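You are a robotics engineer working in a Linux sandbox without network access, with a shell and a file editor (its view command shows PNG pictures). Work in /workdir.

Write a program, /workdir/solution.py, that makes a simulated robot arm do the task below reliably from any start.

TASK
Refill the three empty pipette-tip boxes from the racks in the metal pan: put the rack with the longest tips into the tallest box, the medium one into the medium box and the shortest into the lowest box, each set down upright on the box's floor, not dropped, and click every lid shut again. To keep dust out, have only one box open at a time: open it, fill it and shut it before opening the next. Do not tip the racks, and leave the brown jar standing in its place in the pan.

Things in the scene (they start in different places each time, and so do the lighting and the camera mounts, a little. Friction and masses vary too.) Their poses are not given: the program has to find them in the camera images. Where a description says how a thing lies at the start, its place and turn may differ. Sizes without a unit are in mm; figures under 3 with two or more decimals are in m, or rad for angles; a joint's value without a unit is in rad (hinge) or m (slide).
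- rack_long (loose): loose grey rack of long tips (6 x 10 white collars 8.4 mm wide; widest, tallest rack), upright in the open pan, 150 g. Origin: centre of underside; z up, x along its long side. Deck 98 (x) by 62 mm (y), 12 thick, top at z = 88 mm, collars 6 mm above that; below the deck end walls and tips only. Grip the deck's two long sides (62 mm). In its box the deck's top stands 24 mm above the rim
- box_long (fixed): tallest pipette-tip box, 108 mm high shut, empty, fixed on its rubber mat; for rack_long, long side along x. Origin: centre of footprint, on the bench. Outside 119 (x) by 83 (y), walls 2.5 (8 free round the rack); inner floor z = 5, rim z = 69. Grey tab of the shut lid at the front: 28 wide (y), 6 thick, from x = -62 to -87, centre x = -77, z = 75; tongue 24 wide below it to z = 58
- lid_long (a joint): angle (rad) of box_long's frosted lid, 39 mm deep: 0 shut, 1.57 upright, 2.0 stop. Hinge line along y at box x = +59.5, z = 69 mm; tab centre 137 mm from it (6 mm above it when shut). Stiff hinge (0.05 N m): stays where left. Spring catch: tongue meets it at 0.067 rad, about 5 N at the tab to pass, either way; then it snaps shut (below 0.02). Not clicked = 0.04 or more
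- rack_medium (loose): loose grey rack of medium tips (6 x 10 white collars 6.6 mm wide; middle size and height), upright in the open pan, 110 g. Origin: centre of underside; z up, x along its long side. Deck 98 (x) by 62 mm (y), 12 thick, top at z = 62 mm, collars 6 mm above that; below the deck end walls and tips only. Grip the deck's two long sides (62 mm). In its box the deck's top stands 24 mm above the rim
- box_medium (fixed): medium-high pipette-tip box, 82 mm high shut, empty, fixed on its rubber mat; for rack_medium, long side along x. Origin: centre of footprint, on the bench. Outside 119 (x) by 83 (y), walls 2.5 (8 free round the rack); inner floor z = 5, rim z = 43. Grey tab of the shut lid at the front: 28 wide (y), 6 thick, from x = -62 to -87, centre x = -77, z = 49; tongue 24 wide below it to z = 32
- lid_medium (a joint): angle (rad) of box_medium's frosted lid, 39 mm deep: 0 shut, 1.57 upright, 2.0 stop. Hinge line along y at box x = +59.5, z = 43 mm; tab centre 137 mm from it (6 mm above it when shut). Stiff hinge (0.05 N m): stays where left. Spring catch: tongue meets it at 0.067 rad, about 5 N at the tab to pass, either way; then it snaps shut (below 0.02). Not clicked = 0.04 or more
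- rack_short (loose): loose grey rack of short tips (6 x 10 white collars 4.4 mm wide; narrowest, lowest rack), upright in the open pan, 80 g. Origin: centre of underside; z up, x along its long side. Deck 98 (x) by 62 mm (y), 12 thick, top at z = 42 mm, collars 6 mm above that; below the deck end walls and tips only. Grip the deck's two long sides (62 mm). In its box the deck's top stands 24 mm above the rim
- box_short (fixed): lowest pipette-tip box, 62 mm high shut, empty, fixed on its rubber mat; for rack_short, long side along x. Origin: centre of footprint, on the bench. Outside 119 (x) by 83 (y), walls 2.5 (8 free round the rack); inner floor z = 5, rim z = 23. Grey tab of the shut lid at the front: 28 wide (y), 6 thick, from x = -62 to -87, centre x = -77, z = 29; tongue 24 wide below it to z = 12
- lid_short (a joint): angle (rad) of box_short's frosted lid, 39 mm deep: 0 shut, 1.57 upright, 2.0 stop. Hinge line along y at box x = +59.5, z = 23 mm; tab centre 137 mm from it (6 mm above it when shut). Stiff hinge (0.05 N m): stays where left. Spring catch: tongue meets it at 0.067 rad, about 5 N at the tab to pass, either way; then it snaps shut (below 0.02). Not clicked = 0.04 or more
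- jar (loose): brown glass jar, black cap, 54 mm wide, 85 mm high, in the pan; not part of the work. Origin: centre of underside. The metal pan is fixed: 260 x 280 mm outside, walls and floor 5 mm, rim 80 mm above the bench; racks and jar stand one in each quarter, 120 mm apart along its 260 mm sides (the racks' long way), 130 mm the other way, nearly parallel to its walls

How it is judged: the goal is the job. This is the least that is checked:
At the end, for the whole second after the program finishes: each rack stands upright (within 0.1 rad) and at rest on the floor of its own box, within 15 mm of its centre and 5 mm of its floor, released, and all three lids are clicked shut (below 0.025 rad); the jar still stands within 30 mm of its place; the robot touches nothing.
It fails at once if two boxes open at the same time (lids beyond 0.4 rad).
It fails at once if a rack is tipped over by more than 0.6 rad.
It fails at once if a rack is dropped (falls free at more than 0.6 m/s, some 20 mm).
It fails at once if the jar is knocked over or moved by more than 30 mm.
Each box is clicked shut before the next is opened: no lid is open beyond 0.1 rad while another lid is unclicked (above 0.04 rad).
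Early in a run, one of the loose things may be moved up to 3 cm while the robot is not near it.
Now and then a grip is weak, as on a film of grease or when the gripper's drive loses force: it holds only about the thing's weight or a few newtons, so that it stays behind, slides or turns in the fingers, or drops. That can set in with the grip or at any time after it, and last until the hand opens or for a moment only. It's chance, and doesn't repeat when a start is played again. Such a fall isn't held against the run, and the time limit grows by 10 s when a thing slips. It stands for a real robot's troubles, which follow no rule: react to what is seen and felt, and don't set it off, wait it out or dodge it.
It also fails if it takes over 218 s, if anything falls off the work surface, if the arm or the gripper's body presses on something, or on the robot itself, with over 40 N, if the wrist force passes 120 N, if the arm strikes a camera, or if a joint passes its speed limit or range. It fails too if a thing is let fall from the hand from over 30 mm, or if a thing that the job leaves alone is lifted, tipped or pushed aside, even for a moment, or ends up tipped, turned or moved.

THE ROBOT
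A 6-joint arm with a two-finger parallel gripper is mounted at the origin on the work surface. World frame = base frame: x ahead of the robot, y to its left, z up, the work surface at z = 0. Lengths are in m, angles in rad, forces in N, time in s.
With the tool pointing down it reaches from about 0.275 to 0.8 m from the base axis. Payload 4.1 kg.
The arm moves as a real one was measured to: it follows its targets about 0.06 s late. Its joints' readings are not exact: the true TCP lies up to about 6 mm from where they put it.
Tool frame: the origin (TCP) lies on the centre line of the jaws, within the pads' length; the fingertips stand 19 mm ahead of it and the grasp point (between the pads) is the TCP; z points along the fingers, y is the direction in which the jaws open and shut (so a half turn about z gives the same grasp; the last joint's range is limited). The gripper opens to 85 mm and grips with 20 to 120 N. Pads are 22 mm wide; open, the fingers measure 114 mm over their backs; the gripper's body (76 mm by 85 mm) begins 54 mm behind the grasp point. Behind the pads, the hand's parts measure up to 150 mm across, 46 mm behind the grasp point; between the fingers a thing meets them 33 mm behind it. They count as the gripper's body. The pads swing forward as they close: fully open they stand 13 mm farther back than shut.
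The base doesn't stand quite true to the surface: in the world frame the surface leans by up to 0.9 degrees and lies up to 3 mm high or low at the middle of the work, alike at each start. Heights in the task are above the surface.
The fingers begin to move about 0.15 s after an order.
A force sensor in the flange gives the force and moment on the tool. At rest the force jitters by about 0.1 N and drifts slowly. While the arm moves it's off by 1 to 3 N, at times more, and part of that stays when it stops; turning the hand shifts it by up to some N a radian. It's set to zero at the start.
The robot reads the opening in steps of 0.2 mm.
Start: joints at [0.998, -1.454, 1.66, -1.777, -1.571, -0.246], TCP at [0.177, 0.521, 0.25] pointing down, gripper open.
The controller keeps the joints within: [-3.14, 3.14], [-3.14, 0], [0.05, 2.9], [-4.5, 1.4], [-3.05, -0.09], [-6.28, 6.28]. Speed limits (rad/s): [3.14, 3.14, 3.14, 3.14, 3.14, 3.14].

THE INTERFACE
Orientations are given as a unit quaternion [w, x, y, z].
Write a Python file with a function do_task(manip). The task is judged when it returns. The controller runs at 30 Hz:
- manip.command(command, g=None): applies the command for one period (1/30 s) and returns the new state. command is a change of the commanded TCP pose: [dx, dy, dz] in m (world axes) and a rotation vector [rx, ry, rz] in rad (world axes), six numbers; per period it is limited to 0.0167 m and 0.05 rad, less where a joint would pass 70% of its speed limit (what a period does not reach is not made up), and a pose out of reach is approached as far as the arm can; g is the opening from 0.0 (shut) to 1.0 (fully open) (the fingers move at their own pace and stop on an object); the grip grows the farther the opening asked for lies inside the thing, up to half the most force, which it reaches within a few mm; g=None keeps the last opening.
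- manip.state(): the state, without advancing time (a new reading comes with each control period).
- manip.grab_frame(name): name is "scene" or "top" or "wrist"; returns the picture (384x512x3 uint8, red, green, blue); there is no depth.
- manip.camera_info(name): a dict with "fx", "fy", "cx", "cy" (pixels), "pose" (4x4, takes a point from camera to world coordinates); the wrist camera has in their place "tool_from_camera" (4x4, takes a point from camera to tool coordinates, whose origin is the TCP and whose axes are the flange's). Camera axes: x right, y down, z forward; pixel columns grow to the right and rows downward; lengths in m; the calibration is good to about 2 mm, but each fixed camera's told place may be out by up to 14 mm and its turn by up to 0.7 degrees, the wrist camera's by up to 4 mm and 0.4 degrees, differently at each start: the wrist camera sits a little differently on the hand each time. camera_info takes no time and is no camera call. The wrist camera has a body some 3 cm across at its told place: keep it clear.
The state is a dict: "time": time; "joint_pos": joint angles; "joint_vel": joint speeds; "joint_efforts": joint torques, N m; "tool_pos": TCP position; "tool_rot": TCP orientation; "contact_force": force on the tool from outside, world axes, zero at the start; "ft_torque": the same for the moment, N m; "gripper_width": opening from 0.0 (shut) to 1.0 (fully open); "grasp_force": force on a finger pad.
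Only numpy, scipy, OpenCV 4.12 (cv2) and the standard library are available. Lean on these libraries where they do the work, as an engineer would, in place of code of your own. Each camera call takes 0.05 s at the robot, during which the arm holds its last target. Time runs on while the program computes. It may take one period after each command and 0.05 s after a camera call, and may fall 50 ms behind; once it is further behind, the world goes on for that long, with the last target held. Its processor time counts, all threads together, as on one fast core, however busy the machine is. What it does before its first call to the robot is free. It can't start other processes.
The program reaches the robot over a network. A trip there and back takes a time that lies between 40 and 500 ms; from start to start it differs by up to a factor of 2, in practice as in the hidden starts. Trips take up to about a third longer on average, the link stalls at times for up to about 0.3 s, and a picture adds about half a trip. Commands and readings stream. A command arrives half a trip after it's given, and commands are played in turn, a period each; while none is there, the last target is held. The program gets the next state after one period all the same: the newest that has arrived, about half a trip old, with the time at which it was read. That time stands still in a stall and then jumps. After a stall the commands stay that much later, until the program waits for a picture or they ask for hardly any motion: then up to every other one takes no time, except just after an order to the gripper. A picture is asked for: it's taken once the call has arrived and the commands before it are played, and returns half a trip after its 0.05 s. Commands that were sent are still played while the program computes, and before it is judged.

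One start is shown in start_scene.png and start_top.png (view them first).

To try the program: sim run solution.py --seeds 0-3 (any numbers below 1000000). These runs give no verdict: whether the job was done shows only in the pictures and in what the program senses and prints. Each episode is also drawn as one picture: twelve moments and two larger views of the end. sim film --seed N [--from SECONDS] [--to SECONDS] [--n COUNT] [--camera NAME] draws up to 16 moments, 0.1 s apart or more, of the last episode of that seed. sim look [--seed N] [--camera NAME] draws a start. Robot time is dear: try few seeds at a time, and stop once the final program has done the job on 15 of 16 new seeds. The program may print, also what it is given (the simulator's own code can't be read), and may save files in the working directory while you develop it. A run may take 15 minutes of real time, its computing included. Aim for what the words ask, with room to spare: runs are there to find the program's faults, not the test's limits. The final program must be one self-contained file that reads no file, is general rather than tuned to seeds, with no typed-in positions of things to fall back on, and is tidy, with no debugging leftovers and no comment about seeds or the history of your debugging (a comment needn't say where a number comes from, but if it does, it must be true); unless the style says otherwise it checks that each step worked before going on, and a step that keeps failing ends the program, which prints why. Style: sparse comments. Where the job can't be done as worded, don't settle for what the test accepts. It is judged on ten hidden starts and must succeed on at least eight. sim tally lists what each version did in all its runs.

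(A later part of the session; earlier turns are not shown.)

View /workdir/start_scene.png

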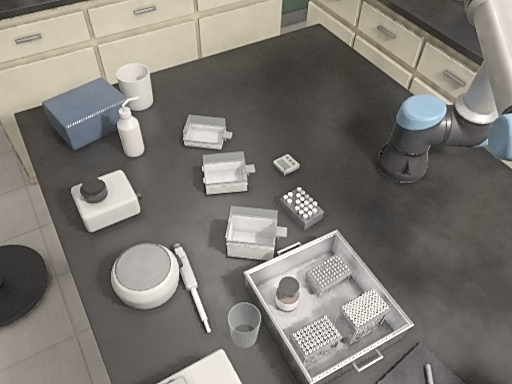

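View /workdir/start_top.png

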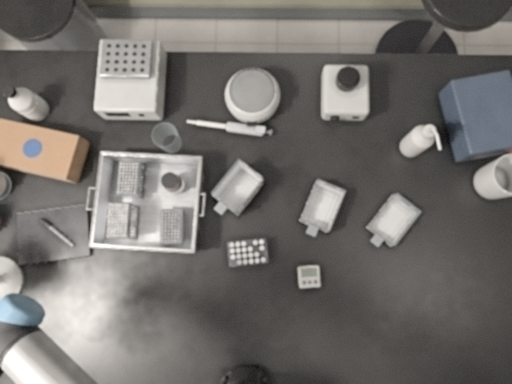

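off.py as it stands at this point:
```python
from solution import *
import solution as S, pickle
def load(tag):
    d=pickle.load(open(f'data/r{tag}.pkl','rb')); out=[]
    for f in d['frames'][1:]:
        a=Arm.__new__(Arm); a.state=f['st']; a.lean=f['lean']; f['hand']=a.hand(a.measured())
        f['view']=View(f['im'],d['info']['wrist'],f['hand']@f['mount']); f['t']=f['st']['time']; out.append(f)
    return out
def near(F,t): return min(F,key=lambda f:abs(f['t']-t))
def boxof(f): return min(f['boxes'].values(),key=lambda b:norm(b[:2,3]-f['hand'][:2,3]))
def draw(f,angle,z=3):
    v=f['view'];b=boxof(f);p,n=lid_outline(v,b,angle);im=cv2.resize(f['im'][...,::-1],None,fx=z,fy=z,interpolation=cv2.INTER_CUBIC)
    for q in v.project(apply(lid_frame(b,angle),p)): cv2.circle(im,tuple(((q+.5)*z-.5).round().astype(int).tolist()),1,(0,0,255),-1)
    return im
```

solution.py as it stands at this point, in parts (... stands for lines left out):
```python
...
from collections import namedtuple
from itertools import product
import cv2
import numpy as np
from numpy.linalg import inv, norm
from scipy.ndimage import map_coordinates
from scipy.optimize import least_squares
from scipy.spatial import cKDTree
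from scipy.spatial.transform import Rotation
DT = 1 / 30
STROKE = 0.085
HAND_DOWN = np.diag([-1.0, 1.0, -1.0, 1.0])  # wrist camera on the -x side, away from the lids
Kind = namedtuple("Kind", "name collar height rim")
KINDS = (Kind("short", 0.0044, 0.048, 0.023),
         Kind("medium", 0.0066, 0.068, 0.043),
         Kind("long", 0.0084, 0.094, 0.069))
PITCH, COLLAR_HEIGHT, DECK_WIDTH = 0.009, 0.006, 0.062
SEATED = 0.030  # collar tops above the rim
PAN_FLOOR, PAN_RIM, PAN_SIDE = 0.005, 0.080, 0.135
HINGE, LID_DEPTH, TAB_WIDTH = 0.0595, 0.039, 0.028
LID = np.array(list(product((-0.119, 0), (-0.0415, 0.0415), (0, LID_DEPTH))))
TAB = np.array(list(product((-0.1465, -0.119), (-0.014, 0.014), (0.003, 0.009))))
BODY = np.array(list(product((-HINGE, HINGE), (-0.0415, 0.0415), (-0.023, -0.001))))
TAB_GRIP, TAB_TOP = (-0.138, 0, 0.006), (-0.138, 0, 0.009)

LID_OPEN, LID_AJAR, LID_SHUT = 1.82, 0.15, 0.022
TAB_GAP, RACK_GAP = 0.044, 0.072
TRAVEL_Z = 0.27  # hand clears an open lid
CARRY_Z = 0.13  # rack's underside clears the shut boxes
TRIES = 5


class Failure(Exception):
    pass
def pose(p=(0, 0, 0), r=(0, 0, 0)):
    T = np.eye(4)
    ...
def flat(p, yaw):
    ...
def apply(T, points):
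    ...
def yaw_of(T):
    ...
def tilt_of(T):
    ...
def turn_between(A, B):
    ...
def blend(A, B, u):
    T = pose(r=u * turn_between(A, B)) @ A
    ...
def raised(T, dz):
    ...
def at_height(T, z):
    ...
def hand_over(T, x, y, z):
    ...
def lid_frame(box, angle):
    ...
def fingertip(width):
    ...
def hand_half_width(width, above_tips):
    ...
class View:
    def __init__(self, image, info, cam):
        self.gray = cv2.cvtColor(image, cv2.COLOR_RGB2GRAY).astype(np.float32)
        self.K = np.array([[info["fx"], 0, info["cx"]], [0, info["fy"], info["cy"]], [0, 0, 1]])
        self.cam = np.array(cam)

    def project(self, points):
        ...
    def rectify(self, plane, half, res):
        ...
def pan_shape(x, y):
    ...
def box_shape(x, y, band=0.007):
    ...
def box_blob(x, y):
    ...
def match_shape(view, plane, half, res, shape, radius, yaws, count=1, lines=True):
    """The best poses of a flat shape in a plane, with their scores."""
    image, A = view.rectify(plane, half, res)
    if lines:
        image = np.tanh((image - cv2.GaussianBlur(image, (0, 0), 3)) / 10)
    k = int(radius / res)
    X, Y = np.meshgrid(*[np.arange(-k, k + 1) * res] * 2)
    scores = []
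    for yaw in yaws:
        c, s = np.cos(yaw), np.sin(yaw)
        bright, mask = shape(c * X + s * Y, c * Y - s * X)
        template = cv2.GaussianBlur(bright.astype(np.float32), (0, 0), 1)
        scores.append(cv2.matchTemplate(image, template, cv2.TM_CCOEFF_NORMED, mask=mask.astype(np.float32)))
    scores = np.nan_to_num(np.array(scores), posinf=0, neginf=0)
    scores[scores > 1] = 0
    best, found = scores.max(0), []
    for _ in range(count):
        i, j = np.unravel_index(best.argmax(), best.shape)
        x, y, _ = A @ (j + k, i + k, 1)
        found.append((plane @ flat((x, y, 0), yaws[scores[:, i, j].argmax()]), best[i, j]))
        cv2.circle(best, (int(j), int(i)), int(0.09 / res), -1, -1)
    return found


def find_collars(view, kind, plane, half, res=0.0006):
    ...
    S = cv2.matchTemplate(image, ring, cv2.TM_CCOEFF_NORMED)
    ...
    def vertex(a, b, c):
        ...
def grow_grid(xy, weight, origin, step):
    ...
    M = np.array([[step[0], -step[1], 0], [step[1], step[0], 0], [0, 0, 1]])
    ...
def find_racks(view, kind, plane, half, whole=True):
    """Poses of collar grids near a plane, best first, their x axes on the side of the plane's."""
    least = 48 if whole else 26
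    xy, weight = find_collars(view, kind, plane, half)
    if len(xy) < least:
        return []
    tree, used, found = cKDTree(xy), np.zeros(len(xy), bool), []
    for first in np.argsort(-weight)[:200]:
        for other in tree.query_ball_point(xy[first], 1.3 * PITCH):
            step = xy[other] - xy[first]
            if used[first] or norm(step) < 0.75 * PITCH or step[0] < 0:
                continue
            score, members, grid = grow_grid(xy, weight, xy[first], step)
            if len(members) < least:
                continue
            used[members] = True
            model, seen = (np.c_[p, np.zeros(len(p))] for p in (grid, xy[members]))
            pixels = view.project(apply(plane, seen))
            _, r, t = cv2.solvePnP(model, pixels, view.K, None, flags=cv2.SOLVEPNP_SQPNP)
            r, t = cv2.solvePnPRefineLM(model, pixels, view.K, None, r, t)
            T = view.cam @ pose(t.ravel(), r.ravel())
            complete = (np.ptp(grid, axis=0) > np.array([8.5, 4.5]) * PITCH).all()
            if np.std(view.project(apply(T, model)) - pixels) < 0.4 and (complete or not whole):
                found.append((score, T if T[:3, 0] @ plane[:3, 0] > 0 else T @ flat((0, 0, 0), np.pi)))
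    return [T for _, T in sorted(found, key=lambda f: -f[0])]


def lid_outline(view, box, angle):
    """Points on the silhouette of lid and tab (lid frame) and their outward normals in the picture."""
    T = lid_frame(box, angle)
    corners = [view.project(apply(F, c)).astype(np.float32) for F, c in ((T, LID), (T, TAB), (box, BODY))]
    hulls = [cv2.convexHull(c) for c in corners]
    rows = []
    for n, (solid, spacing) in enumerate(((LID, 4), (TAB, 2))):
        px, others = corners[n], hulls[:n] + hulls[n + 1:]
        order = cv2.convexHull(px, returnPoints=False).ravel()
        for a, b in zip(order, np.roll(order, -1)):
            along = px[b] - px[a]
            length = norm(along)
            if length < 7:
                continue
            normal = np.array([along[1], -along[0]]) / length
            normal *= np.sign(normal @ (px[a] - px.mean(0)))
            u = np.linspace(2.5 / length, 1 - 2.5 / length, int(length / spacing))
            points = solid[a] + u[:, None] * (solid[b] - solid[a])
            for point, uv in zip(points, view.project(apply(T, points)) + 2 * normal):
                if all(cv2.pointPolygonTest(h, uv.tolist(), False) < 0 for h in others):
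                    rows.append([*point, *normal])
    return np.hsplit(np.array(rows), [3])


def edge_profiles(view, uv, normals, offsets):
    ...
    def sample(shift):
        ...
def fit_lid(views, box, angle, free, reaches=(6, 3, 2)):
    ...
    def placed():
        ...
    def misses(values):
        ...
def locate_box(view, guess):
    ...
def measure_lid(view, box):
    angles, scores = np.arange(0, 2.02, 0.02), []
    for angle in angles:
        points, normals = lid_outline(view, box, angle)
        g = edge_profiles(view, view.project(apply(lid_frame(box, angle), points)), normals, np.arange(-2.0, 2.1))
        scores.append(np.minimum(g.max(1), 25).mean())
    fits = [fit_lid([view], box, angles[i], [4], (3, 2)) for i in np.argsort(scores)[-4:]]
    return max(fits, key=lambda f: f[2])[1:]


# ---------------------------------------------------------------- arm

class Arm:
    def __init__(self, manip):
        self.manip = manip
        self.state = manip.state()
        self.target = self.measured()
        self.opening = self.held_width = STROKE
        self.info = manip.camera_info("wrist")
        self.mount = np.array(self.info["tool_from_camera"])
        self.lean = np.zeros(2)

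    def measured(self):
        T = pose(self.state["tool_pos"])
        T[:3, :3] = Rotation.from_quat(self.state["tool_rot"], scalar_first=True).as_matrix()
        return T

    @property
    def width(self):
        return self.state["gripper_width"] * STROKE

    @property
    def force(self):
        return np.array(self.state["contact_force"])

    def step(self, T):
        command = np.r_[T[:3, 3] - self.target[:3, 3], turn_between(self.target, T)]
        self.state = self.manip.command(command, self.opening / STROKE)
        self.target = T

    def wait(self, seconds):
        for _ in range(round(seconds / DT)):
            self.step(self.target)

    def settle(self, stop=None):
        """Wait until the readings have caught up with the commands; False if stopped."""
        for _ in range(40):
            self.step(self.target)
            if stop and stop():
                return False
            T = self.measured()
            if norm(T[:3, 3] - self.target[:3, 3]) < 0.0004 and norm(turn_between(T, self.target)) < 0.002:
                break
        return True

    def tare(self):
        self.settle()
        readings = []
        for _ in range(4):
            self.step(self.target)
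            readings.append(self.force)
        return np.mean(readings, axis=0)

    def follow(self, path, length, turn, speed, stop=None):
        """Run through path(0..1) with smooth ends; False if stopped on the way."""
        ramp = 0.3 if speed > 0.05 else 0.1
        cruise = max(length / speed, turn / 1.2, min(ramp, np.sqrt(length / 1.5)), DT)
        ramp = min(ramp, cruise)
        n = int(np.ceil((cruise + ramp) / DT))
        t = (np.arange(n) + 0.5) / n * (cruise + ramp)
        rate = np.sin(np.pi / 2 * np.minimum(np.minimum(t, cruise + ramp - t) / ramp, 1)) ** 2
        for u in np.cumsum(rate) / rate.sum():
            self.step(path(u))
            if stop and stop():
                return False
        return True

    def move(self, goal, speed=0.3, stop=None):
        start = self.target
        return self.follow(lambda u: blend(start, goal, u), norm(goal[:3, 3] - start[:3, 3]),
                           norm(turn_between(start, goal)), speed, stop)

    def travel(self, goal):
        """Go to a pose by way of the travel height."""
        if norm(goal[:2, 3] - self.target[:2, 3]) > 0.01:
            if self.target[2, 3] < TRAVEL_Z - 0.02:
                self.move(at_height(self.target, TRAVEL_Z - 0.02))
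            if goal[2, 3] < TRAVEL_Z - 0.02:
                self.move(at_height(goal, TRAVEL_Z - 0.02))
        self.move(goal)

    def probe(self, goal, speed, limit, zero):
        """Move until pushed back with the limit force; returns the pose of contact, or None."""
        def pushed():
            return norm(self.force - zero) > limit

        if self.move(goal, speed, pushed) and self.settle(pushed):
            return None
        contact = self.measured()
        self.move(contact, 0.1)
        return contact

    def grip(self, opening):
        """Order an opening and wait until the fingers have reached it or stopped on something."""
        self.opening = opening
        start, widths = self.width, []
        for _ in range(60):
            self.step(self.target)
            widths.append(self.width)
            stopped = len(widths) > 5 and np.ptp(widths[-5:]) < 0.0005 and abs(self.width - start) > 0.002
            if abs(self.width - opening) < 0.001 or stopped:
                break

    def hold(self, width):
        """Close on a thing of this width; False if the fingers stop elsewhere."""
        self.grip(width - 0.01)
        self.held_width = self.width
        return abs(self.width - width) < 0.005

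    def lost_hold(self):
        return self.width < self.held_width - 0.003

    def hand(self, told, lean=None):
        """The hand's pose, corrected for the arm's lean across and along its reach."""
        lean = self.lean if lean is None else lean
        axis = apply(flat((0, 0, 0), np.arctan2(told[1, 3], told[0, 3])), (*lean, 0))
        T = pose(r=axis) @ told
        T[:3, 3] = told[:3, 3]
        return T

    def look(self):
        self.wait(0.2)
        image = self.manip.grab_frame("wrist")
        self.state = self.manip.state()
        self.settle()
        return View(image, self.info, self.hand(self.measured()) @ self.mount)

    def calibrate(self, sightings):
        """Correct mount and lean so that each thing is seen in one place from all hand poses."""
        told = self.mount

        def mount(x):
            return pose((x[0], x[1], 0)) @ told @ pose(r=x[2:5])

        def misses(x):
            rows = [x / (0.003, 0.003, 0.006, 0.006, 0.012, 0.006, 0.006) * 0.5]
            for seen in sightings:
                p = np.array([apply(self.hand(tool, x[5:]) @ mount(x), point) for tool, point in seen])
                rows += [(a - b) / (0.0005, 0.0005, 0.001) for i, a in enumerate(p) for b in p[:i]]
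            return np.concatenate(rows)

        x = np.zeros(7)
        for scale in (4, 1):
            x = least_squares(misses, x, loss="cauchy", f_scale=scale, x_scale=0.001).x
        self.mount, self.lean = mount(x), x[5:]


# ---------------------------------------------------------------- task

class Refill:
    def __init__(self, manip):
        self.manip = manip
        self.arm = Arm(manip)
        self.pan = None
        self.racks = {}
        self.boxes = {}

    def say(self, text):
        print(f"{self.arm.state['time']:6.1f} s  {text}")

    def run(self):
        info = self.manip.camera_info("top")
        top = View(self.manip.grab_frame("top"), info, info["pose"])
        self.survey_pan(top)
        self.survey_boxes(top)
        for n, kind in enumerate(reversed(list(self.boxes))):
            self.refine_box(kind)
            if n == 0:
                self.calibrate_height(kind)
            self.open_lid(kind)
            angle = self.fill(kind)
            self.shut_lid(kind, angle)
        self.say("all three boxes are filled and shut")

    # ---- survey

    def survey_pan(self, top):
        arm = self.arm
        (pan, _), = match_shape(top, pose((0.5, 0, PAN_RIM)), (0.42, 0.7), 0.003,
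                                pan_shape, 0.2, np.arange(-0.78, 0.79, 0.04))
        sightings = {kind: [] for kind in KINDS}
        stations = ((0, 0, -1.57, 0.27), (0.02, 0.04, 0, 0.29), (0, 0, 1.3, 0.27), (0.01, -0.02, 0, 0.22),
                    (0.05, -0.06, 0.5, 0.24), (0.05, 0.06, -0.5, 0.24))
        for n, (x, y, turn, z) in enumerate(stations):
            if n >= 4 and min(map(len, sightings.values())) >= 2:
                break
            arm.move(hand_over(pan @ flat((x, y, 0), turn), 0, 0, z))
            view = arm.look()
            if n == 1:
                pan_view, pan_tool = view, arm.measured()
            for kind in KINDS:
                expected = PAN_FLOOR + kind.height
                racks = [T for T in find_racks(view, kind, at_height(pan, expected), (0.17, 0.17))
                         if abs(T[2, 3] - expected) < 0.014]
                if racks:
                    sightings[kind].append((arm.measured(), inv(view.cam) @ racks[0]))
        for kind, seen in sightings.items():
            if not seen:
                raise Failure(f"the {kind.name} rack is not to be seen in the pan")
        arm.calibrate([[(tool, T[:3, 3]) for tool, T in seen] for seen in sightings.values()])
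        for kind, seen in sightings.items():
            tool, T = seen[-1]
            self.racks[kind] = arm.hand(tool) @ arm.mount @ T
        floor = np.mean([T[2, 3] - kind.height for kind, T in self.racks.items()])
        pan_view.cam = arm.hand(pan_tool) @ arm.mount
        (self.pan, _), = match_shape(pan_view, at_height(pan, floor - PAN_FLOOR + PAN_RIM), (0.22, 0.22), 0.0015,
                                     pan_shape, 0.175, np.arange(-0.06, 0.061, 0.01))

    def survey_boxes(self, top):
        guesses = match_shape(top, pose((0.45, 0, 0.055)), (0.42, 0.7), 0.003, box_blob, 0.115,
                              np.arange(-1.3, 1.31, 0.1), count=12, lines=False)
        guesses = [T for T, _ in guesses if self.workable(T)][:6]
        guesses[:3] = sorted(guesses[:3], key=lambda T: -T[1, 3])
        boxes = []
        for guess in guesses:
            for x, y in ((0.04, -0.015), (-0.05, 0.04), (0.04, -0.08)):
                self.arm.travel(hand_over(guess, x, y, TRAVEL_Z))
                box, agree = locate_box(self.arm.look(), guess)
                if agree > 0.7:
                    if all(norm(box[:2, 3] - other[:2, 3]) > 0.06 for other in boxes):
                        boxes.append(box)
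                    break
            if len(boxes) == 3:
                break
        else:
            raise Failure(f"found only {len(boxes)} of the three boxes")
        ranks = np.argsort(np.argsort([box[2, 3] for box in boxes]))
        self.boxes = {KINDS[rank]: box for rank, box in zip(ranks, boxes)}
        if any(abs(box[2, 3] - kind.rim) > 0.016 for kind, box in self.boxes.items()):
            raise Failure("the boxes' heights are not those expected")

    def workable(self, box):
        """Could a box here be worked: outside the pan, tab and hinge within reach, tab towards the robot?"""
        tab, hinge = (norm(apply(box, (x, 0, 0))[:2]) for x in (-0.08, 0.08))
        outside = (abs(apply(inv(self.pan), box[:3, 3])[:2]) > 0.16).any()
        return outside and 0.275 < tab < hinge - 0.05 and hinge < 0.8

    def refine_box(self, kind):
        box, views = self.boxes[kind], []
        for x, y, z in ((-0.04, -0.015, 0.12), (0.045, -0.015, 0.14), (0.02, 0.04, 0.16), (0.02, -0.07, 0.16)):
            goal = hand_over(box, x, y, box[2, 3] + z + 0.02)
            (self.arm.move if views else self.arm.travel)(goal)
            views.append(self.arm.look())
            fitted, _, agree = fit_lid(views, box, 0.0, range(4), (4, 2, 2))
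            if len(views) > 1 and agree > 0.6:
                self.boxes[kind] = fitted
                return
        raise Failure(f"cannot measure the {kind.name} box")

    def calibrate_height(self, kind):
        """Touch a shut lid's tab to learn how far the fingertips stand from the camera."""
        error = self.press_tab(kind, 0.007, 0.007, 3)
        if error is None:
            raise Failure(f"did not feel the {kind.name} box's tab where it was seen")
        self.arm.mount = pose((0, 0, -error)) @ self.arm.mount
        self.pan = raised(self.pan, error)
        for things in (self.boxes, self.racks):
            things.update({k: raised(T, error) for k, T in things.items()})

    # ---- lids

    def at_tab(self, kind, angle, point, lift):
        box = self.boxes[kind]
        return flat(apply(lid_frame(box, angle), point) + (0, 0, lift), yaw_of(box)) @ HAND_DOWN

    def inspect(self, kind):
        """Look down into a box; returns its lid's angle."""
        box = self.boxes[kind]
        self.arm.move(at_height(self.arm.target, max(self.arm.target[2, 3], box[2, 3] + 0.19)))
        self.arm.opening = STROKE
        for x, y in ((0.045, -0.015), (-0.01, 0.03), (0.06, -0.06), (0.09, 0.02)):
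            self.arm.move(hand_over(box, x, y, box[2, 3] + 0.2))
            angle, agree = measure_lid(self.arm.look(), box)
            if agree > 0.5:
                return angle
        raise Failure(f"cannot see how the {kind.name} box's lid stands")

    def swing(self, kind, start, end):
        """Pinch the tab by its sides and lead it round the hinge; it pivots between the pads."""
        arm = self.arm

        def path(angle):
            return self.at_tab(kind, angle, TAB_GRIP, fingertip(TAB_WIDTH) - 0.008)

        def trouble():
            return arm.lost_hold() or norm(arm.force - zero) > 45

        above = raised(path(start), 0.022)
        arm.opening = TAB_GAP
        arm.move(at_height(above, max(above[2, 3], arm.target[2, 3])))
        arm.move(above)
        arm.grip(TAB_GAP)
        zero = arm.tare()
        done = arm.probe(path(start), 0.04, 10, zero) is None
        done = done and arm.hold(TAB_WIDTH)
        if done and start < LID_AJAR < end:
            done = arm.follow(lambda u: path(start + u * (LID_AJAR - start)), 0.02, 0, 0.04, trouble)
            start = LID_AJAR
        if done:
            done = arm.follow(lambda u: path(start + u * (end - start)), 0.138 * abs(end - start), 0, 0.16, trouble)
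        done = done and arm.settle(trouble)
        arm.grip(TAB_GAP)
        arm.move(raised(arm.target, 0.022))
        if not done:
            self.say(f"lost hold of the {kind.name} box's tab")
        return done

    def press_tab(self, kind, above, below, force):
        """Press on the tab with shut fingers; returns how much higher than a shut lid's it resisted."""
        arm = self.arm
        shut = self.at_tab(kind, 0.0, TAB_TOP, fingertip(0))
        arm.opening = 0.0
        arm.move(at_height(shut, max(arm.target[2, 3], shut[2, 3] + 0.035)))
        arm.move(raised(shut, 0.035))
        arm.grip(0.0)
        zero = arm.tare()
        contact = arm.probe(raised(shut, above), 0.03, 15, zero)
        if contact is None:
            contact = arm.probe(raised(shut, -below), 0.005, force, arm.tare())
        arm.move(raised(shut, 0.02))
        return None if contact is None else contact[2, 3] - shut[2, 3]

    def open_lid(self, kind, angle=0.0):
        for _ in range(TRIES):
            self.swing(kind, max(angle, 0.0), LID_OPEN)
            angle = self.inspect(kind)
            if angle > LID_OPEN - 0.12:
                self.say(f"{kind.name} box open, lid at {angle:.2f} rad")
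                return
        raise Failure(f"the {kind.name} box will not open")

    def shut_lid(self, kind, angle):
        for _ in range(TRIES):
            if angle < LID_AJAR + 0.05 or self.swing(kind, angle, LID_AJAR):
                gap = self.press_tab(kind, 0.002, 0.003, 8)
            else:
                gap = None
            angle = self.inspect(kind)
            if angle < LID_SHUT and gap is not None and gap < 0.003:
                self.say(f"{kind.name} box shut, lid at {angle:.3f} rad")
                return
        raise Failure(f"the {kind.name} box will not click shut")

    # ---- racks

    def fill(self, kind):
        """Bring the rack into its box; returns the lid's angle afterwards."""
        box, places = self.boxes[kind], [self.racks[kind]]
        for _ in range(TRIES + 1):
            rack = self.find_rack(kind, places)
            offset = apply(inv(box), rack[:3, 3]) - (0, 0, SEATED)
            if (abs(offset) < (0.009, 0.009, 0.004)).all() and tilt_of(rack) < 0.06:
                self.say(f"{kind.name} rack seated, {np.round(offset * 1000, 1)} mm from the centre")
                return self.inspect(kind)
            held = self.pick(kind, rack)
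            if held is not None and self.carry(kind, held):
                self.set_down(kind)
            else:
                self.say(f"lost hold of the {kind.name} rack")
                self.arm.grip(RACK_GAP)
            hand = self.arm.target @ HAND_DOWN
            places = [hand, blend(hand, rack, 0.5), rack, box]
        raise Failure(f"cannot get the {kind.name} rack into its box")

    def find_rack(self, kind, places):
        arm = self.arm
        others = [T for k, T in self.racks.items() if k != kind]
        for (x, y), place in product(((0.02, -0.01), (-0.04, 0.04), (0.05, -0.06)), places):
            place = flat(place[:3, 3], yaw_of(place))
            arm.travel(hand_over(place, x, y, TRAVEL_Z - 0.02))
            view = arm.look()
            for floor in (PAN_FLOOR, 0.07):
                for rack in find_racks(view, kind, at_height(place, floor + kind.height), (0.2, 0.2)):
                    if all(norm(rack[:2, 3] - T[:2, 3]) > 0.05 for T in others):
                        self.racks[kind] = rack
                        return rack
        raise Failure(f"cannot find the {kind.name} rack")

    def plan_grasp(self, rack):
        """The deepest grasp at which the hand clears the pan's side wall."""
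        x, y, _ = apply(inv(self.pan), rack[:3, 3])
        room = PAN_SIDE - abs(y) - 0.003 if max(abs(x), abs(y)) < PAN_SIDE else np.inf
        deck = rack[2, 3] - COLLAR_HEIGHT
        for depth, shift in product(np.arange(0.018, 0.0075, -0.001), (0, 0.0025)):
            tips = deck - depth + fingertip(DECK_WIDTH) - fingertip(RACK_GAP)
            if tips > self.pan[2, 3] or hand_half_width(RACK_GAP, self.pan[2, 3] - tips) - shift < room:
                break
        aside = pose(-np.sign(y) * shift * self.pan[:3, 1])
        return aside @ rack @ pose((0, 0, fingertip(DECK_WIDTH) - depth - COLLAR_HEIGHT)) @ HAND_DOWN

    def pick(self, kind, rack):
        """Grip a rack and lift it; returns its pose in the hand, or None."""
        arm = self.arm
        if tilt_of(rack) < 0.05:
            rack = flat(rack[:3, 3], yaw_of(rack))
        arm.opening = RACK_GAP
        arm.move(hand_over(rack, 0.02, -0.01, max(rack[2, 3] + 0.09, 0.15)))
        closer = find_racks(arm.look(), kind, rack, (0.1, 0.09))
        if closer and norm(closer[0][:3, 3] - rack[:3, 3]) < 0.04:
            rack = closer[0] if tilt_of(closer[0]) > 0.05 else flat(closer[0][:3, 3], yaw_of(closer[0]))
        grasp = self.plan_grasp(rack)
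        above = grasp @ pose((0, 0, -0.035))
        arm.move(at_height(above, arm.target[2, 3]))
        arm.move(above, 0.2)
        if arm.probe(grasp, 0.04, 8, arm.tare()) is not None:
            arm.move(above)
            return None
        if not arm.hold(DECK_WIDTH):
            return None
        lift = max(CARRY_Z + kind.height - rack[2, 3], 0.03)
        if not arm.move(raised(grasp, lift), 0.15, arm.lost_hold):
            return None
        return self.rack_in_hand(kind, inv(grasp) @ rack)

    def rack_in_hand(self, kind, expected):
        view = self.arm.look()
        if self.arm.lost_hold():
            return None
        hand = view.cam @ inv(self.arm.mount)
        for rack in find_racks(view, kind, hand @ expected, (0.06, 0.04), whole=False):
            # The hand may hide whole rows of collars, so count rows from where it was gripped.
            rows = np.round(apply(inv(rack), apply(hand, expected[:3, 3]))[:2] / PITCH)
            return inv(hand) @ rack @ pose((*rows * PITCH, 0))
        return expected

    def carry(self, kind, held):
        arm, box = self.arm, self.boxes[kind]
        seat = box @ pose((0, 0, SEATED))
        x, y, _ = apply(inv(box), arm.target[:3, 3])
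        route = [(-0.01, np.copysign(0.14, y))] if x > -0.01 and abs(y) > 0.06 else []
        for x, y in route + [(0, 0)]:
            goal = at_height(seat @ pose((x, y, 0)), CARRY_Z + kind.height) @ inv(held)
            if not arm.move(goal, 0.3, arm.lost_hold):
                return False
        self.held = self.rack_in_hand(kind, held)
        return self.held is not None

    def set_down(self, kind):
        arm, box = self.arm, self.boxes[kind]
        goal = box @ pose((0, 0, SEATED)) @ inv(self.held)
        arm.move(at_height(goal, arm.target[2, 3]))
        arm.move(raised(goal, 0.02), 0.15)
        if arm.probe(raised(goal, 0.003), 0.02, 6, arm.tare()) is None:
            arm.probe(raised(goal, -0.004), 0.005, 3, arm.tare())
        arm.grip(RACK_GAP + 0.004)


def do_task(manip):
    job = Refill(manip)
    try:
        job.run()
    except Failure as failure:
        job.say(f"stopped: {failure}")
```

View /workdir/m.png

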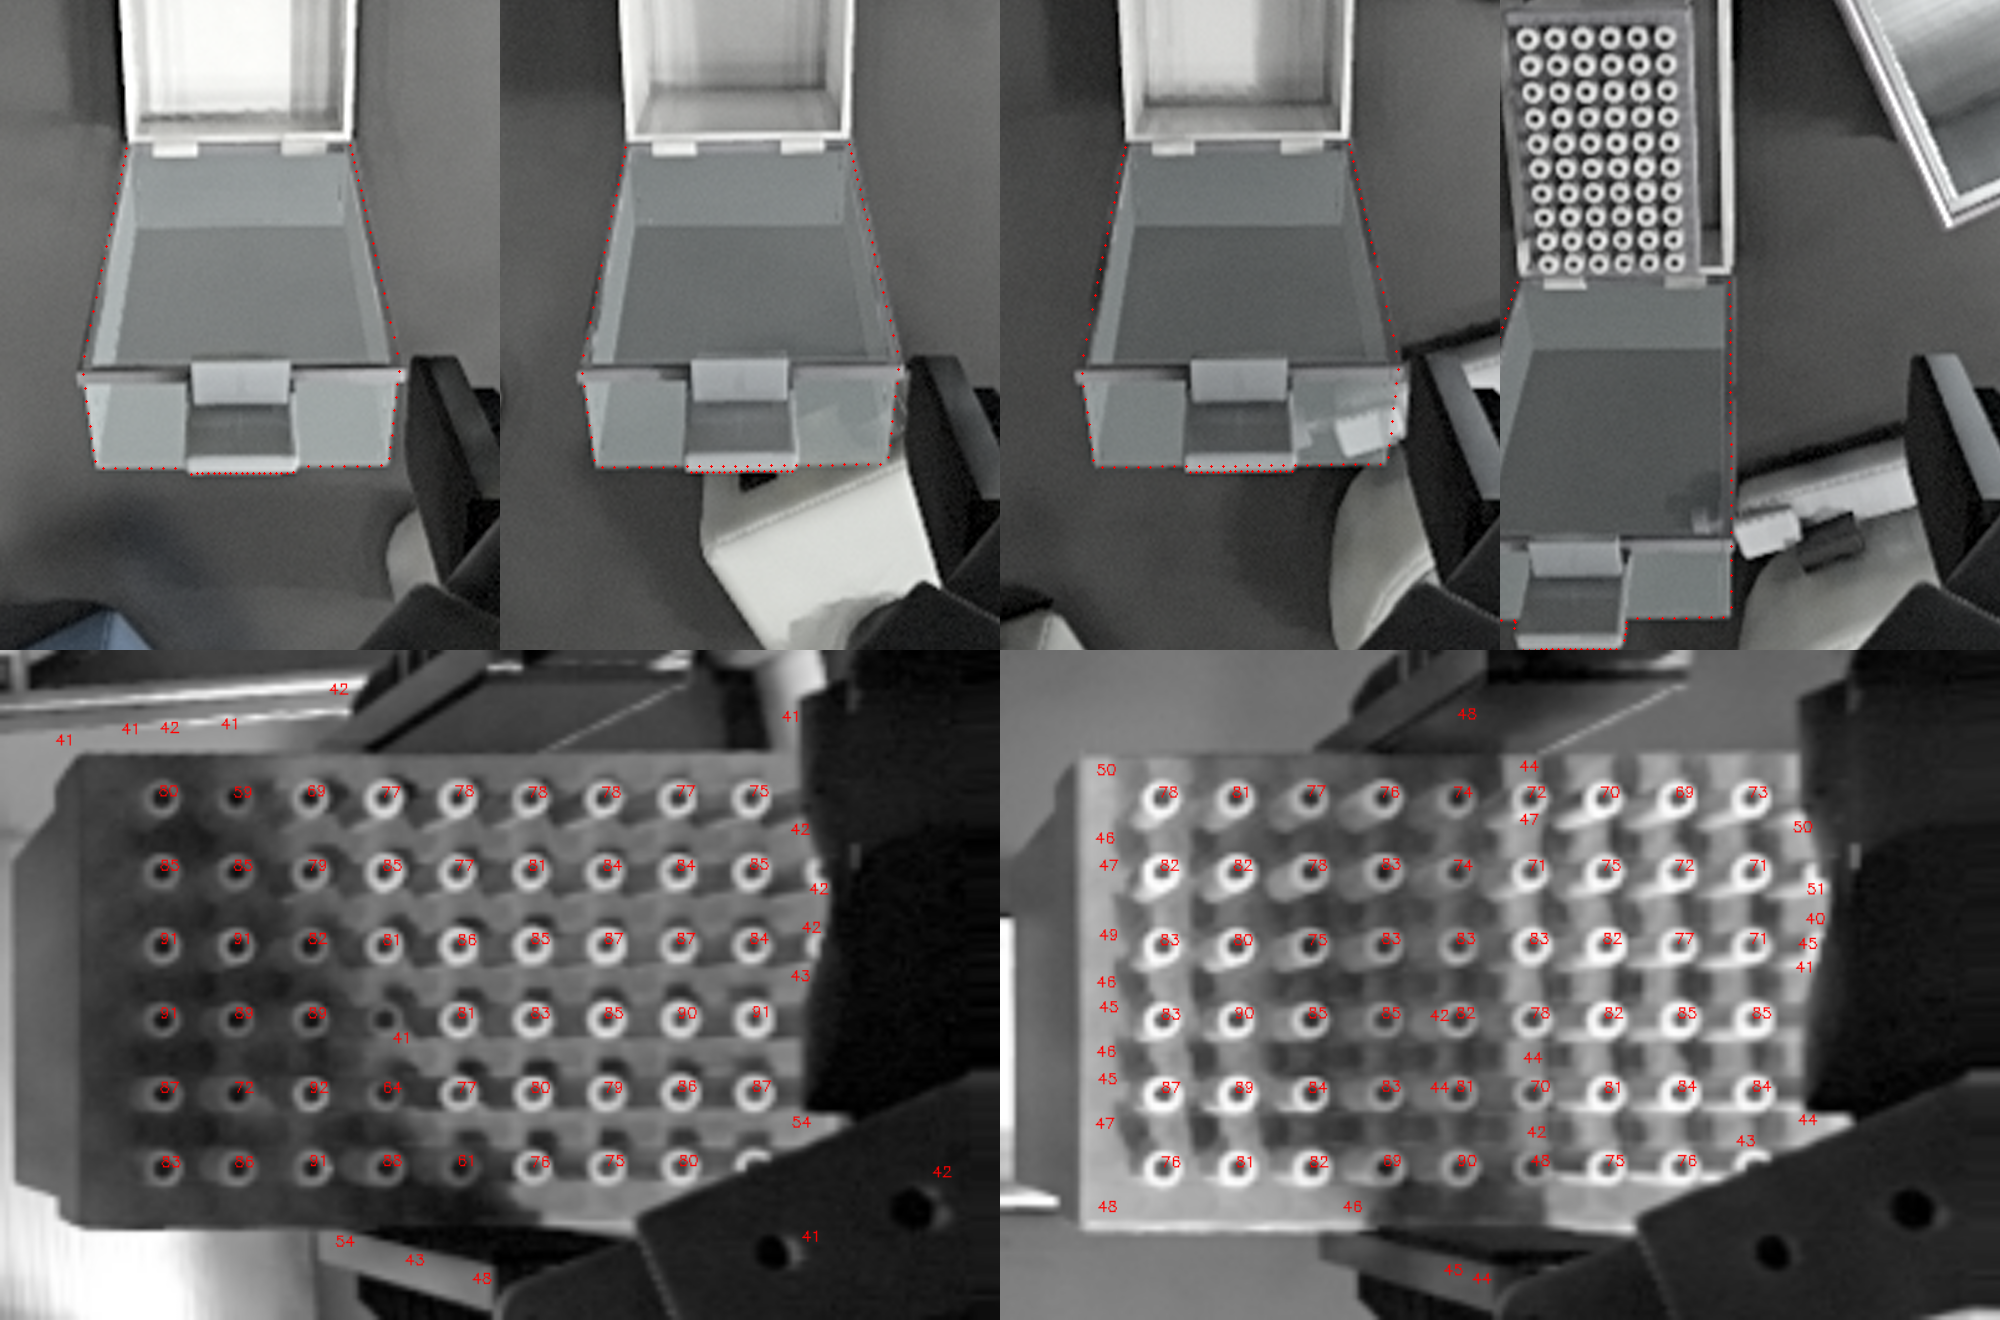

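```bash
cd /workdir; python3 - <<'E'
from off import *
F=load(218)
for c in (0,1,2,3):
    r=[]
    for t in (29.5,32.1,51.5,62.6,69.4,82.1,100.5,118.5,130.9,132.1,154.4,155.5,156.8,175.1):
        f=near(F,t);im=f['im'].astype('f4');v=f['view'];v.gray=cv2.cvtColor(im,7)+c*((im[...,1]+im[...,2])/2-im[...,0])
        r.append(tuple(np.round(measure_lid(v,boxof(f)),3).tolist()))
    print(c,r)
E
```

```text
0 [(1.787, 0.575), (1.787, 0.575), (1.788, 0.575), (0.013, 0.952), (-0.0, 0.993), (1.784, 0.526), (1.784, 0.586), (-0.0, 0.993), (1.785, 0.483), (1.78, 0.527), (1.785, 0.506), (1.78, 0.473), (1.788, 0.515), (-0.0, 0.972)]
1 [(1.787, 0.575), (1.787, 0.575), (1.788, 0.575), (0.013, 0.952), (-0.0, 0.993), (1.784, 0.526), (1.784, 0.598), (-0.0, 0.993), (1.785, 0.483), (1.78, 0.538), (1.785, 0.483), (1.78, 0.484), (1.788, 0.515), (-0.0, 0.986)]
2 [(1.787, 0.575), (1.787, 0.575), (1.788, 0.575), (0.013, 0.952), (-0.0, 0.993), (1.784, 0.526), (1.784, 0.598), (-0.0, 0.993), (1.785, 0.483), (1.78, 0.538), (1.785, 0.483), (1.78, 0.484), (1.788, 0.515), (-0.0, 0.986)]
3 [(1.787, 0.575), (1.787, 0.575), (1.788, 0.575), (0.013, 0.952), (-0.0, 0.993), (1.784, 0.526), (1.784, 0.598), (-0.0, 0.993), (1.785, 0.483), (1.78, 0.538), (1.785, 0.483), (1.78, 0.484), (1.788, 0.515), (-0.0, 0.986)]
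```

```bash
cd /workdir; python3 - <<'E'
s=open('solution.py').read()
def rep(a,b):
    global s
    assert s.count(a)==1,(s.count(a),a); s=s.replace(a,b)
rep("TAB = np.array","LIP = np.array(list(product((-0.1202, 0), (-0.0427, 0.0427), (0, 0.003))))\nTAB = np.array")
rep("for F, c in ((T, LID), (T, TAB), (box, BODY))]","\n               for F, c in ((T, LID), (T, LIP), (T, TAB), (box, BODY))]")
rep("astype(np.float32) \n","astype(np.float32)\n")
rep("enumerate(((LID, 4), (TAB, 2)))","enumerate(((LID, 4), (LIP, 4), (TAB, 2)))")
rep("view.project(apply(T, points)) + 2 * normal","view.project(apply(T, points)) + 0.3 * normal")
open('solution.py','w').write(s)
E
python3 - <<'E'
from off import *
F=load(218);r=[]
for t in (32.1,51.5,62.6,69.4,82.1,100.5,118.5,130.9,132.1,154.4,155.5,156.8,175.1):
    f=near(F,t);r.append(tuple(np.round(measure_lid(f['view'],boxof(f)),3).tolist()))
print(r)
for t in (11.6,13.4,15.4,17.3,18.4,72,73.2):
    f=near(F,t);b=boxof(near(F,175)|{'hand':f['hand']});g,a=locate_box(f['view'],b);print((g-b)[:3,3].round(4),a)
E
```

```text
[(1.787, 0.553), (1.788, 0.565), (0.013, 0.952), (-0.0, 0.993), (1.784, 0.741), (1.784, 0.729), (-0.001, 1.0), (1.785, 0.529), (1.78, 0.693), (1.785, 0.576), (1.78, 0.48), (1.788, 0.513), (-0.0, 0.979)]
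[-0.0001 -0.      0.0024] 1.0
[-0.0001 -0.0002  0.0024] 0.918918918918919
[-0.0002  0.      0.0028] 0.9919354838709677
[ 0.0002 -0.0001  0.0018] 0.9765625
[0.     0.     0.0023] 0.9878048780487805
[ 0.0004 -0.0001 -0.0004] 0.984375
[ 0.     -0.      0.0001] 0.9216867469879518
```

```bash
cd /workdir; python3 - <<'E'
s=open('solution.py').read()
def rep(a,b):
    global s
    assert s.count(a)==1,(s.count(a),a); s=s.replace(a,b)
def between(a,b,new):
    global s
    i=s.index(a); j=s.index(b,i); s=s[:i]+new+s[j:]
rep("TAB_GRIP, TAB_TOP = (-0.138, 0, 0.006), (-0.138, 0, 0.009)\n","TAB_REACH = 0.138  # from the hinge to where the tab is pinched or pressed\n")
rep("TRAVEL_Z = 0.27  # hand clears an open lid","FIRM = 20  # N on a pad\nTRAVEL_Z = 0.26  # hand clears an open lid")
between("            _, r, t = cv2.solvePnP(","    return [T for _, T in sorted",'''            ok, r, t, kept = cv2.solvePnPRansac(model, pixels, view.K, None, reprojectionError=0.8,
                                                flags=cv2.SOLVEPNP_SQPNP)
            if not ok or len(kept) < least:
                continue
            model, pixels = model[kept.ravel()], pixels[kept.ravel()]
            r, t = cv2.solvePnPRefineLM(model, pixels, view.K, None, r, t)
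            T = view.cam @ pose(t.ravel(), r.ravel())
            if not whole or (np.ptp(model[:, :2], axis=0) > np.array([8.5, 4.5]) * PITCH).all():
                found.append((score, T if T[:3, 0] @ plane[:3, 0] > 0 else T @ flat((0, 0, 0), np.pi)))
''')
rep("self.opening = self.held_width = STROKE","self.opening = STROKE")
between("    def settle(self","    def tare",'''    def settle(self, stop=None, slack=0.0004):
        """Wait until the readings have caught up with the commands; False if stopped."""
        for _ in range(40):
            self.step(self.target)
            if stop and stop():
                return False
            if self.arrived(slack):
                break
        return True

    def arrived(self, slack):
        T = self.measured()
        return norm(T[:3, 3] - self.target[:3, 3]) < slack and norm(turn_between(T, self.target)) < 8 * slack

''')
rep("        for _ in range(4):\n            self.step(self.target)\n            readings","        for _ in range(3):\n            self.step(self.target)\n            readings")
rep("speed=0.3, stop=None","speed=0.4, stop=None")
between("        if norm(goal[:2, 3] - self.target[:2, 3]) > 0.01:","    def probe",'''        if self.target[2, 3] < TRAVEL_Z - 0.01:
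            self.move(at_height(self.target, TRAVEL_Z))
        if goal[2, 3] < TRAVEL_Z:
            self.move(at_height(goal, TRAVEL_Z))
        self.move(goal)

''')
between("    def grip(self","    def hand(self",'''    def wait_for(self, done, seconds):
        deadline = self.state["time"] + seconds
        while not done() and self.state["time"] < deadline:
            self.step(self.target)
        return done()

    def set_fingers(self, opening):
        self.opening = opening
        if not self.wait_for(lambda: abs(self.width - opening) < 0.0015, 2.5):
            raise Failure("the fingers are blocked")

    def hold(self, width):
        """Close gently on a thing of this width; False unless it is firmly gripped."""
        while self.opening > width - 0.006:
            self.opening = max(self.opening - 0.002, width - 0.006)
            self.step(self.target)
        return self.wait_for(lambda: not self.weak(), 1.2) and abs(self.width - width) < 0.005

    def weak(self):
        return self.state["grasp_force"] < FIRM

    def empty(self):
        return self.width < self.opening + 0.0015

''')
rep("""        self.settle()
        return View""","""        self.settle()
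        if not self.arrived(0.001):  # the controller cut a move short
            self.target = self.measured()
        return View""")
rep("((-0.04, -0.015, 0.12), (0.045, -0.015, 0.14), (0.02, 0.04, 0.16), (0.02, -0.07, 0.16))","((0.045, -0.015, 0.17), (-0.04, -0.015, 0.14), (0.02, 0.04, 0.18), (0.02, -0.07, 0.18))")
rep("box[2, 3] + z + 0.02","box[2, 3] + z")
rep("self.press_tab(kind, 0.007, 0.007, 3)","self.press_tab(kind, 0.006, 0.007, 3)")
between("    # ---- lids","def do_task",'''    # ---- lids

    def at_tab(self, kind, angle, reach, above):
        """The hand pointing down, its TCP above a point in the middle of the tab's thickness."""
        box = self.boxes[kind]
        point = apply(lid_frame(box, angle), (-reach, 0, 0.006))
        return flat(point + (0, 0, above), yaw_of(box)) @ HAND_DOWN

    def approach_tab(self, goal, opening):
        arm = self.arm
        arm.opening = opening
        arm.move(at_height(goal, np.clip(arm.target[2, 3], goal[2, 3], goal[2, 3] + 0.05)))
        arm.move(goal)
        arm.set_fingers(opening)

    def inspect(self, kind, expected):
        """Look down at a box; returns its lid's angle and the view."""
        arm, box, angles = self.arm, self.boxes[kind], [expected]
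        arm.move(at_height(arm.target, max(arm.target[2, 3], box[2, 3] + 0.18)))
        arm.opening = STROKE
        for x, y in ((0.045, -0.015), (-0.01, 0.02), (0.06, -0.05), (0.09, 0.02)):
            arm.move(hand_over(box, x, y, box[2, 3] + 0.2))
            view = arm.look()
            angle, agree = measure_lid(view, box)
            if agree > 0.65 or (agree > 0.25 and np.isclose(angles, angle, atol=0.07).any()):
                return angle, view
            angles.append(angle)
        raise Failure(f"cannot see how the {kind.name} box's lid stands")

    def swing(self, kind, start, end):
        """Pinch the tab by its sides and lead it round the hinge; it pivots between the pads."""
        arm = self.arm
        outward = 0.004 * np.sin(start)  # an upright tab pivots nearer its end

        def at(angle):
            return self.at_tab(kind, angle, TAB_REACH + outward, fingertip(TAB_WIDTH) - 0.008 - outward)

        def trouble():
            return arm.empty() or norm(arm.force - zero) > 50

        def lead(a, b, speed):
            return arm.follow(lambda u: at(a + u * (b - a)), TAB_REACH * abs(b - a), 0, speed, trouble)

        self.approach_tab(raised(at(start), 0.02), TAB_GAP)
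        zero = arm.tare()
        done = arm.probe(at(start), 0.035, 10, zero) is None and arm.hold(TAB_WIDTH)
        if done and start < LID_AJAR < end:
            done, start = lead(start, LID_AJAR, 0.035), LID_AJAR
        done = done and lead(start, end, 0.16) and arm.settle(trouble, 0.004)
        arm.set_fingers(TAB_GAP)
        arm.move(raised(arm.target, 0.022))
        if not done:
            self.say(f"no hold on the {kind.name} box's tab")
        return done

    def press_tab(self, kind, above, below, force):
        """Press on the tab with shut fingers; returns how much higher than a shut lid's it resisted."""
        arm = self.arm
        shut = self.at_tab(kind, 0.0, TAB_REACH, fingertip(0) + 0.003)
        self.approach_tab(raised(shut, 0.033), 0.0)
        zero = arm.tare()
        arm.move(raised(shut, 0.014), 0.08)
        contact = arm.probe(raised(shut, above), 0.015, 30, zero)
        if contact is None:
            contact = arm.probe(raised(shut, -below), 0.005, force, zero)
        arm.move(raised(shut, 0.02))
        return None if contact is None else contact[2, 3] - shut[2, 3]

    def open_lid(self, kind):
        angle = 0.0
        for _ in range(TRIES):
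            done = self.swing(kind, max(angle, 0.0), LID_OPEN)
            angle, _ = self.inspect(kind, LID_OPEN - 0.02 if done else angle)
            if angle > LID_OPEN - 0.1:
                self.say(f"{kind.name} box open, lid at {angle:.2f} rad")
                return
        raise Failure(f"the {kind.name} box will not open")

    def shut_lid(self, kind, angle):
        for _ in range(TRIES):
            gap = None
            if angle < LID_AJAR + 0.05 or self.swing(kind, angle, LID_AJAR):
                gap, angle = self.press_tab(kind, 0.002, 0.004, 6), 0.0
            angle, _ = self.inspect(kind, angle)
            if angle < LID_SHUT and gap is not None and gap < 0.003:
                self.say(f"{kind.name} box shut, lid at {abs(angle):.3f} rad")
                return
        raise Failure(f"the {kind.name} box will not click shut")

    # ---- racks

    def fill(self, kind):
        """Bring the rack into its box; returns the lid's angle afterwards."""
        arm, box, places = self.arm, self.boxes[kind], []
        for _ in range(TRIES):
            rack = self.find_rack(kind, places)
            if self.seated(kind, rack) or self.transfer(kind, rack):
                angle, view = self.inspect(kind, LID_OPEN - 0.02)
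                for seen in find_racks(view, kind, raised(box, SEATED), (0.08, 0.07))[:1]:
                    self.racks[kind] = seen
                if self.seated(kind, self.racks[kind]):
                    self.say(f"{kind.name} rack seated")
                    return angle
                self.say(f"the {kind.name} rack is not seen to be seated")
                places = [box, rack]
            else:
                self.say(f"no hold on the {kind.name} rack")
                hand = arm.target @ HAND_DOWN
                places = [hand, blend(hand, rack, 0.5), rack, box]
        raise Failure(f"cannot get the {kind.name} rack into its box")

    def seated(self, kind, rack):
        T = inv(raised(self.boxes[kind], SEATED)) @ rack
        return (abs(T[:3, 3]) < (0.005, 0.005, 0.004)).all() and max(tilt_of(T), abs(T[1, 0])) < 0.05

    def find_rack(self, kind, places):
        """Measure a rack from close by; if it has left its place, search the places given."""
        arm = self.arm
        others = [T for k, T in self.racks.items() if k != kind]

        def seen(place, heights, half):
            view = arm.look()
            for z in heights:
                for T in find_racks(view, kind, flat((*place[:2, 3], z), yaw_of(place)), (half, half)):
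                    if all(norm(T[:2, 3] - other[:2, 3]) > 0.05 for other in others):
                        return T if tilt_of(T) > 0.05 else flat(T[:3, 3], yaw_of(T))

        def close_up(T):
            arm.opening = RACK_GAP
            arm.travel(hand_over(T, 0.02, -0.01, max(T[2, 3] + 0.09, 0.16)))
            return seen(T, [T[2, 3]], 0.1)

        rack = None if places else close_up(self.racks[kind])
        for (x, y), place in product(((0.02, -0.01), (-0.04, 0.04), (0.05, -0.06)), places or [self.racks[kind]]):
            if rack is not None:
                break
            arm.travel(hand_over(place, x, y, TRAVEL_Z))
            far = seen(place, (kind.height, kind.height + 0.07), 0.2)
            if far is not None:
                rack = close_up(far)
                rack = far if rack is None else rack
        if rack is None:
            raise Failure(f"cannot find the {kind.name} rack standing anywhere")
        self.racks[kind] = rack
        return rack

    def plan_grasp(self, rack):
        """The deepest grasp at which the hand clears the pan's side wall."""
        x, y, _ = apply(inv(self.pan), rack[:3, 3])
        room = PAN_SIDE - abs(y) - 0.003 if max(abs(x), abs(y)) < PAN_SIDE else np.inf
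        deck = rack[2, 3] - COLLAR_HEIGHT
        for depth, shift in product(np.arange(0.018, 0.0075, -0.001), (0, 0.0025)):
            tips = deck - depth + fingertip(DECK_WIDTH) - fingertip(RACK_GAP)
            if tips > self.pan[2, 3] or hand_half_width(RACK_GAP, self.pan[2, 3] - tips) - shift < room:
                break
        aside = pose(-np.sign(y) * shift * self.pan[:3, 1])
        return aside @ rack @ pose((0, 0, fingertip(DECK_WIDTH) - depth - COLLAR_HEIGHT)) @ HAND_DOWN

    def transfer(self, kind, rack):
        """Pick a rack up and set it down in its box; either way it ends with the fingers open."""
        grasp = self.plan_grasp(rack)
        held = inv(grasp) @ rack
        held[1, 3] = 0  # the jaws centre it
        done = self.pick(kind, grasp, rack) and self.carry(kind, held) and self.set_down(kind, held)
        self.arm.set_fingers(RACK_GAP)
        return done

    def pick(self, kind, grasp, rack):
        arm = self.arm
        above = grasp @ pose((0, 0, -0.028))
        arm.move(at_height(above, min(arm.target[2, 3], above[2, 3] + 0.07)))
        arm.move(above, 0.2)
        if arm.probe(grasp, 0.035, 8, arm.tare()) is not None or not arm.hold(DECK_WIDTH):
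            return False
        if arm.move(raised(grasp, max(CARRY_Z + kind.height - rack[2, 3], 0.03)), 0.15, arm.weak):
            return True
        if not arm.empty():
            self.lower(grasp)
        return False

    def carry(self, kind, held):
        """Bring the rack over its box, passing in front of the open lid."""
        arm, box = self.arm, self.boxes[kind]
        x, y, _ = apply(inv(box), arm.target[:3, 3])
        route = [(-0.01, np.copysign(0.14, y))] if x > 0 and abs(y) > 0.14 else []
        return all(arm.move(at_height(box @ pose((x, y, 0)), CARRY_Z + kind.height) @ inv(held), 0.3, arm.empty)
                   for x, y in route + [(0, 0)])

    def rack_in_hand(self, kind, expected):
        view = self.arm.look()
        hand = view.cam @ inv(self.arm.mount)
        for rack in find_racks(view, kind, hand @ expected, (0.06, 0.04), whole=False)[:1]:
            # The hand hides whole rows of collars, so count rows from where it was gripped.
            rows = np.round(apply(inv(rack), apply(hand, expected[:3, 3]))[:2] / PITCH)
            return inv(hand) @ rack @ pose((*rows * PITCH, 0))
        return expected

    def set_down(self, kind, held):
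        goal = raised(self.boxes[kind], SEATED) @ inv(self.rack_in_hand(kind, held))
        if not self.arm.empty():
            self.arm.move(at_height(goal, self.arm.target[2, 3]))
            self.lower(goal)
        return not self.arm.empty()

    def lower(self, goal):
        """Lower the held rack until it is felt to stand; it may have slid down in the fingers."""
        arm = self.arm
        if arm.target[2, 3] > goal[2, 3] + 0.02 and not arm.move(raised(goal, 0.02), 0.15, arm.empty):
            return
        zero = arm.tare()
        for height, speed, force in ((0.002, 0.018, 5), (-0.004, 0.005, 3)):
            if arm.empty() or arm.probe(raised(goal, height), speed, force, zero) is not None:
                return


''')
open('solution.py','w').write(s)
t=open('tail.py').read()
t=t.replace("""        tag=""","""        W=[(st['time'],st['grasp_force']) for st,T,g in s.log if 1<st['grasp_force']<15 and (20<g*85<23 or 55<g*85<57)]
        if len(W)>4: print('weak',[round(w[0],1) for w in W[::3]])
        print('peakF',[(round(t),round(f)) for t,f in [max([(st['time'],norm(st['contact_force'])) for st,T,g in s.log if a<=st['time']<a+5]+[(0,0)],key=lambda q:q[1]) for a in range(0,220,5)] if f>20])
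        tag=""")
open('tail.py','w').write(t)
E
python3 - <<'E'
from off import *
F=load(218)
for t,k in ((41.5,0),(44.5,0),(90.8,2),(93.5,2),(145.8,1),(147.4,1)):
    f=near(F,t);pl=f['hand']@HAND_DOWN@pose((0,0,.0107))
    print([(inv(pl)@T)[:3,2:].T.round(4).tolist() for T in find_racks(f['view'],KINDS[k],pl,(.06,.04),False)])
for t in (3,5,7,9):
    f=near(F,t);print([[T[:3,3].round(4).tolist() for T in find_racks(f['view'],k,pose((.47,.25,k.height+.005)),(.17,.17))] for k in KINDS])
E
```

```text
[]
Traceback (most recent call last):
  File "<stdin>", line 5, in <module>
  File "/workdir/solution.py", line 235, in find_racks
    ok, r, t, kept = cv2.solvePnPRansac(model, pixels, view.K, None, reprojectionError=0.8,
                     ~~~~~~~~~~~~~~~~~~^^^^^^^^^^^^^^^^^^^^^^^^^^^^^^^^^^^^^^^^^^^^^^^^^^^^
cv2.error: OpenCV(4.12.0) /io/opencv/modules/calib3d/src/sqpnp.cpp:276: error: (-215:Assertion failed) ++num_null_vectors_ <= 6 in function 'computeOmega'
```

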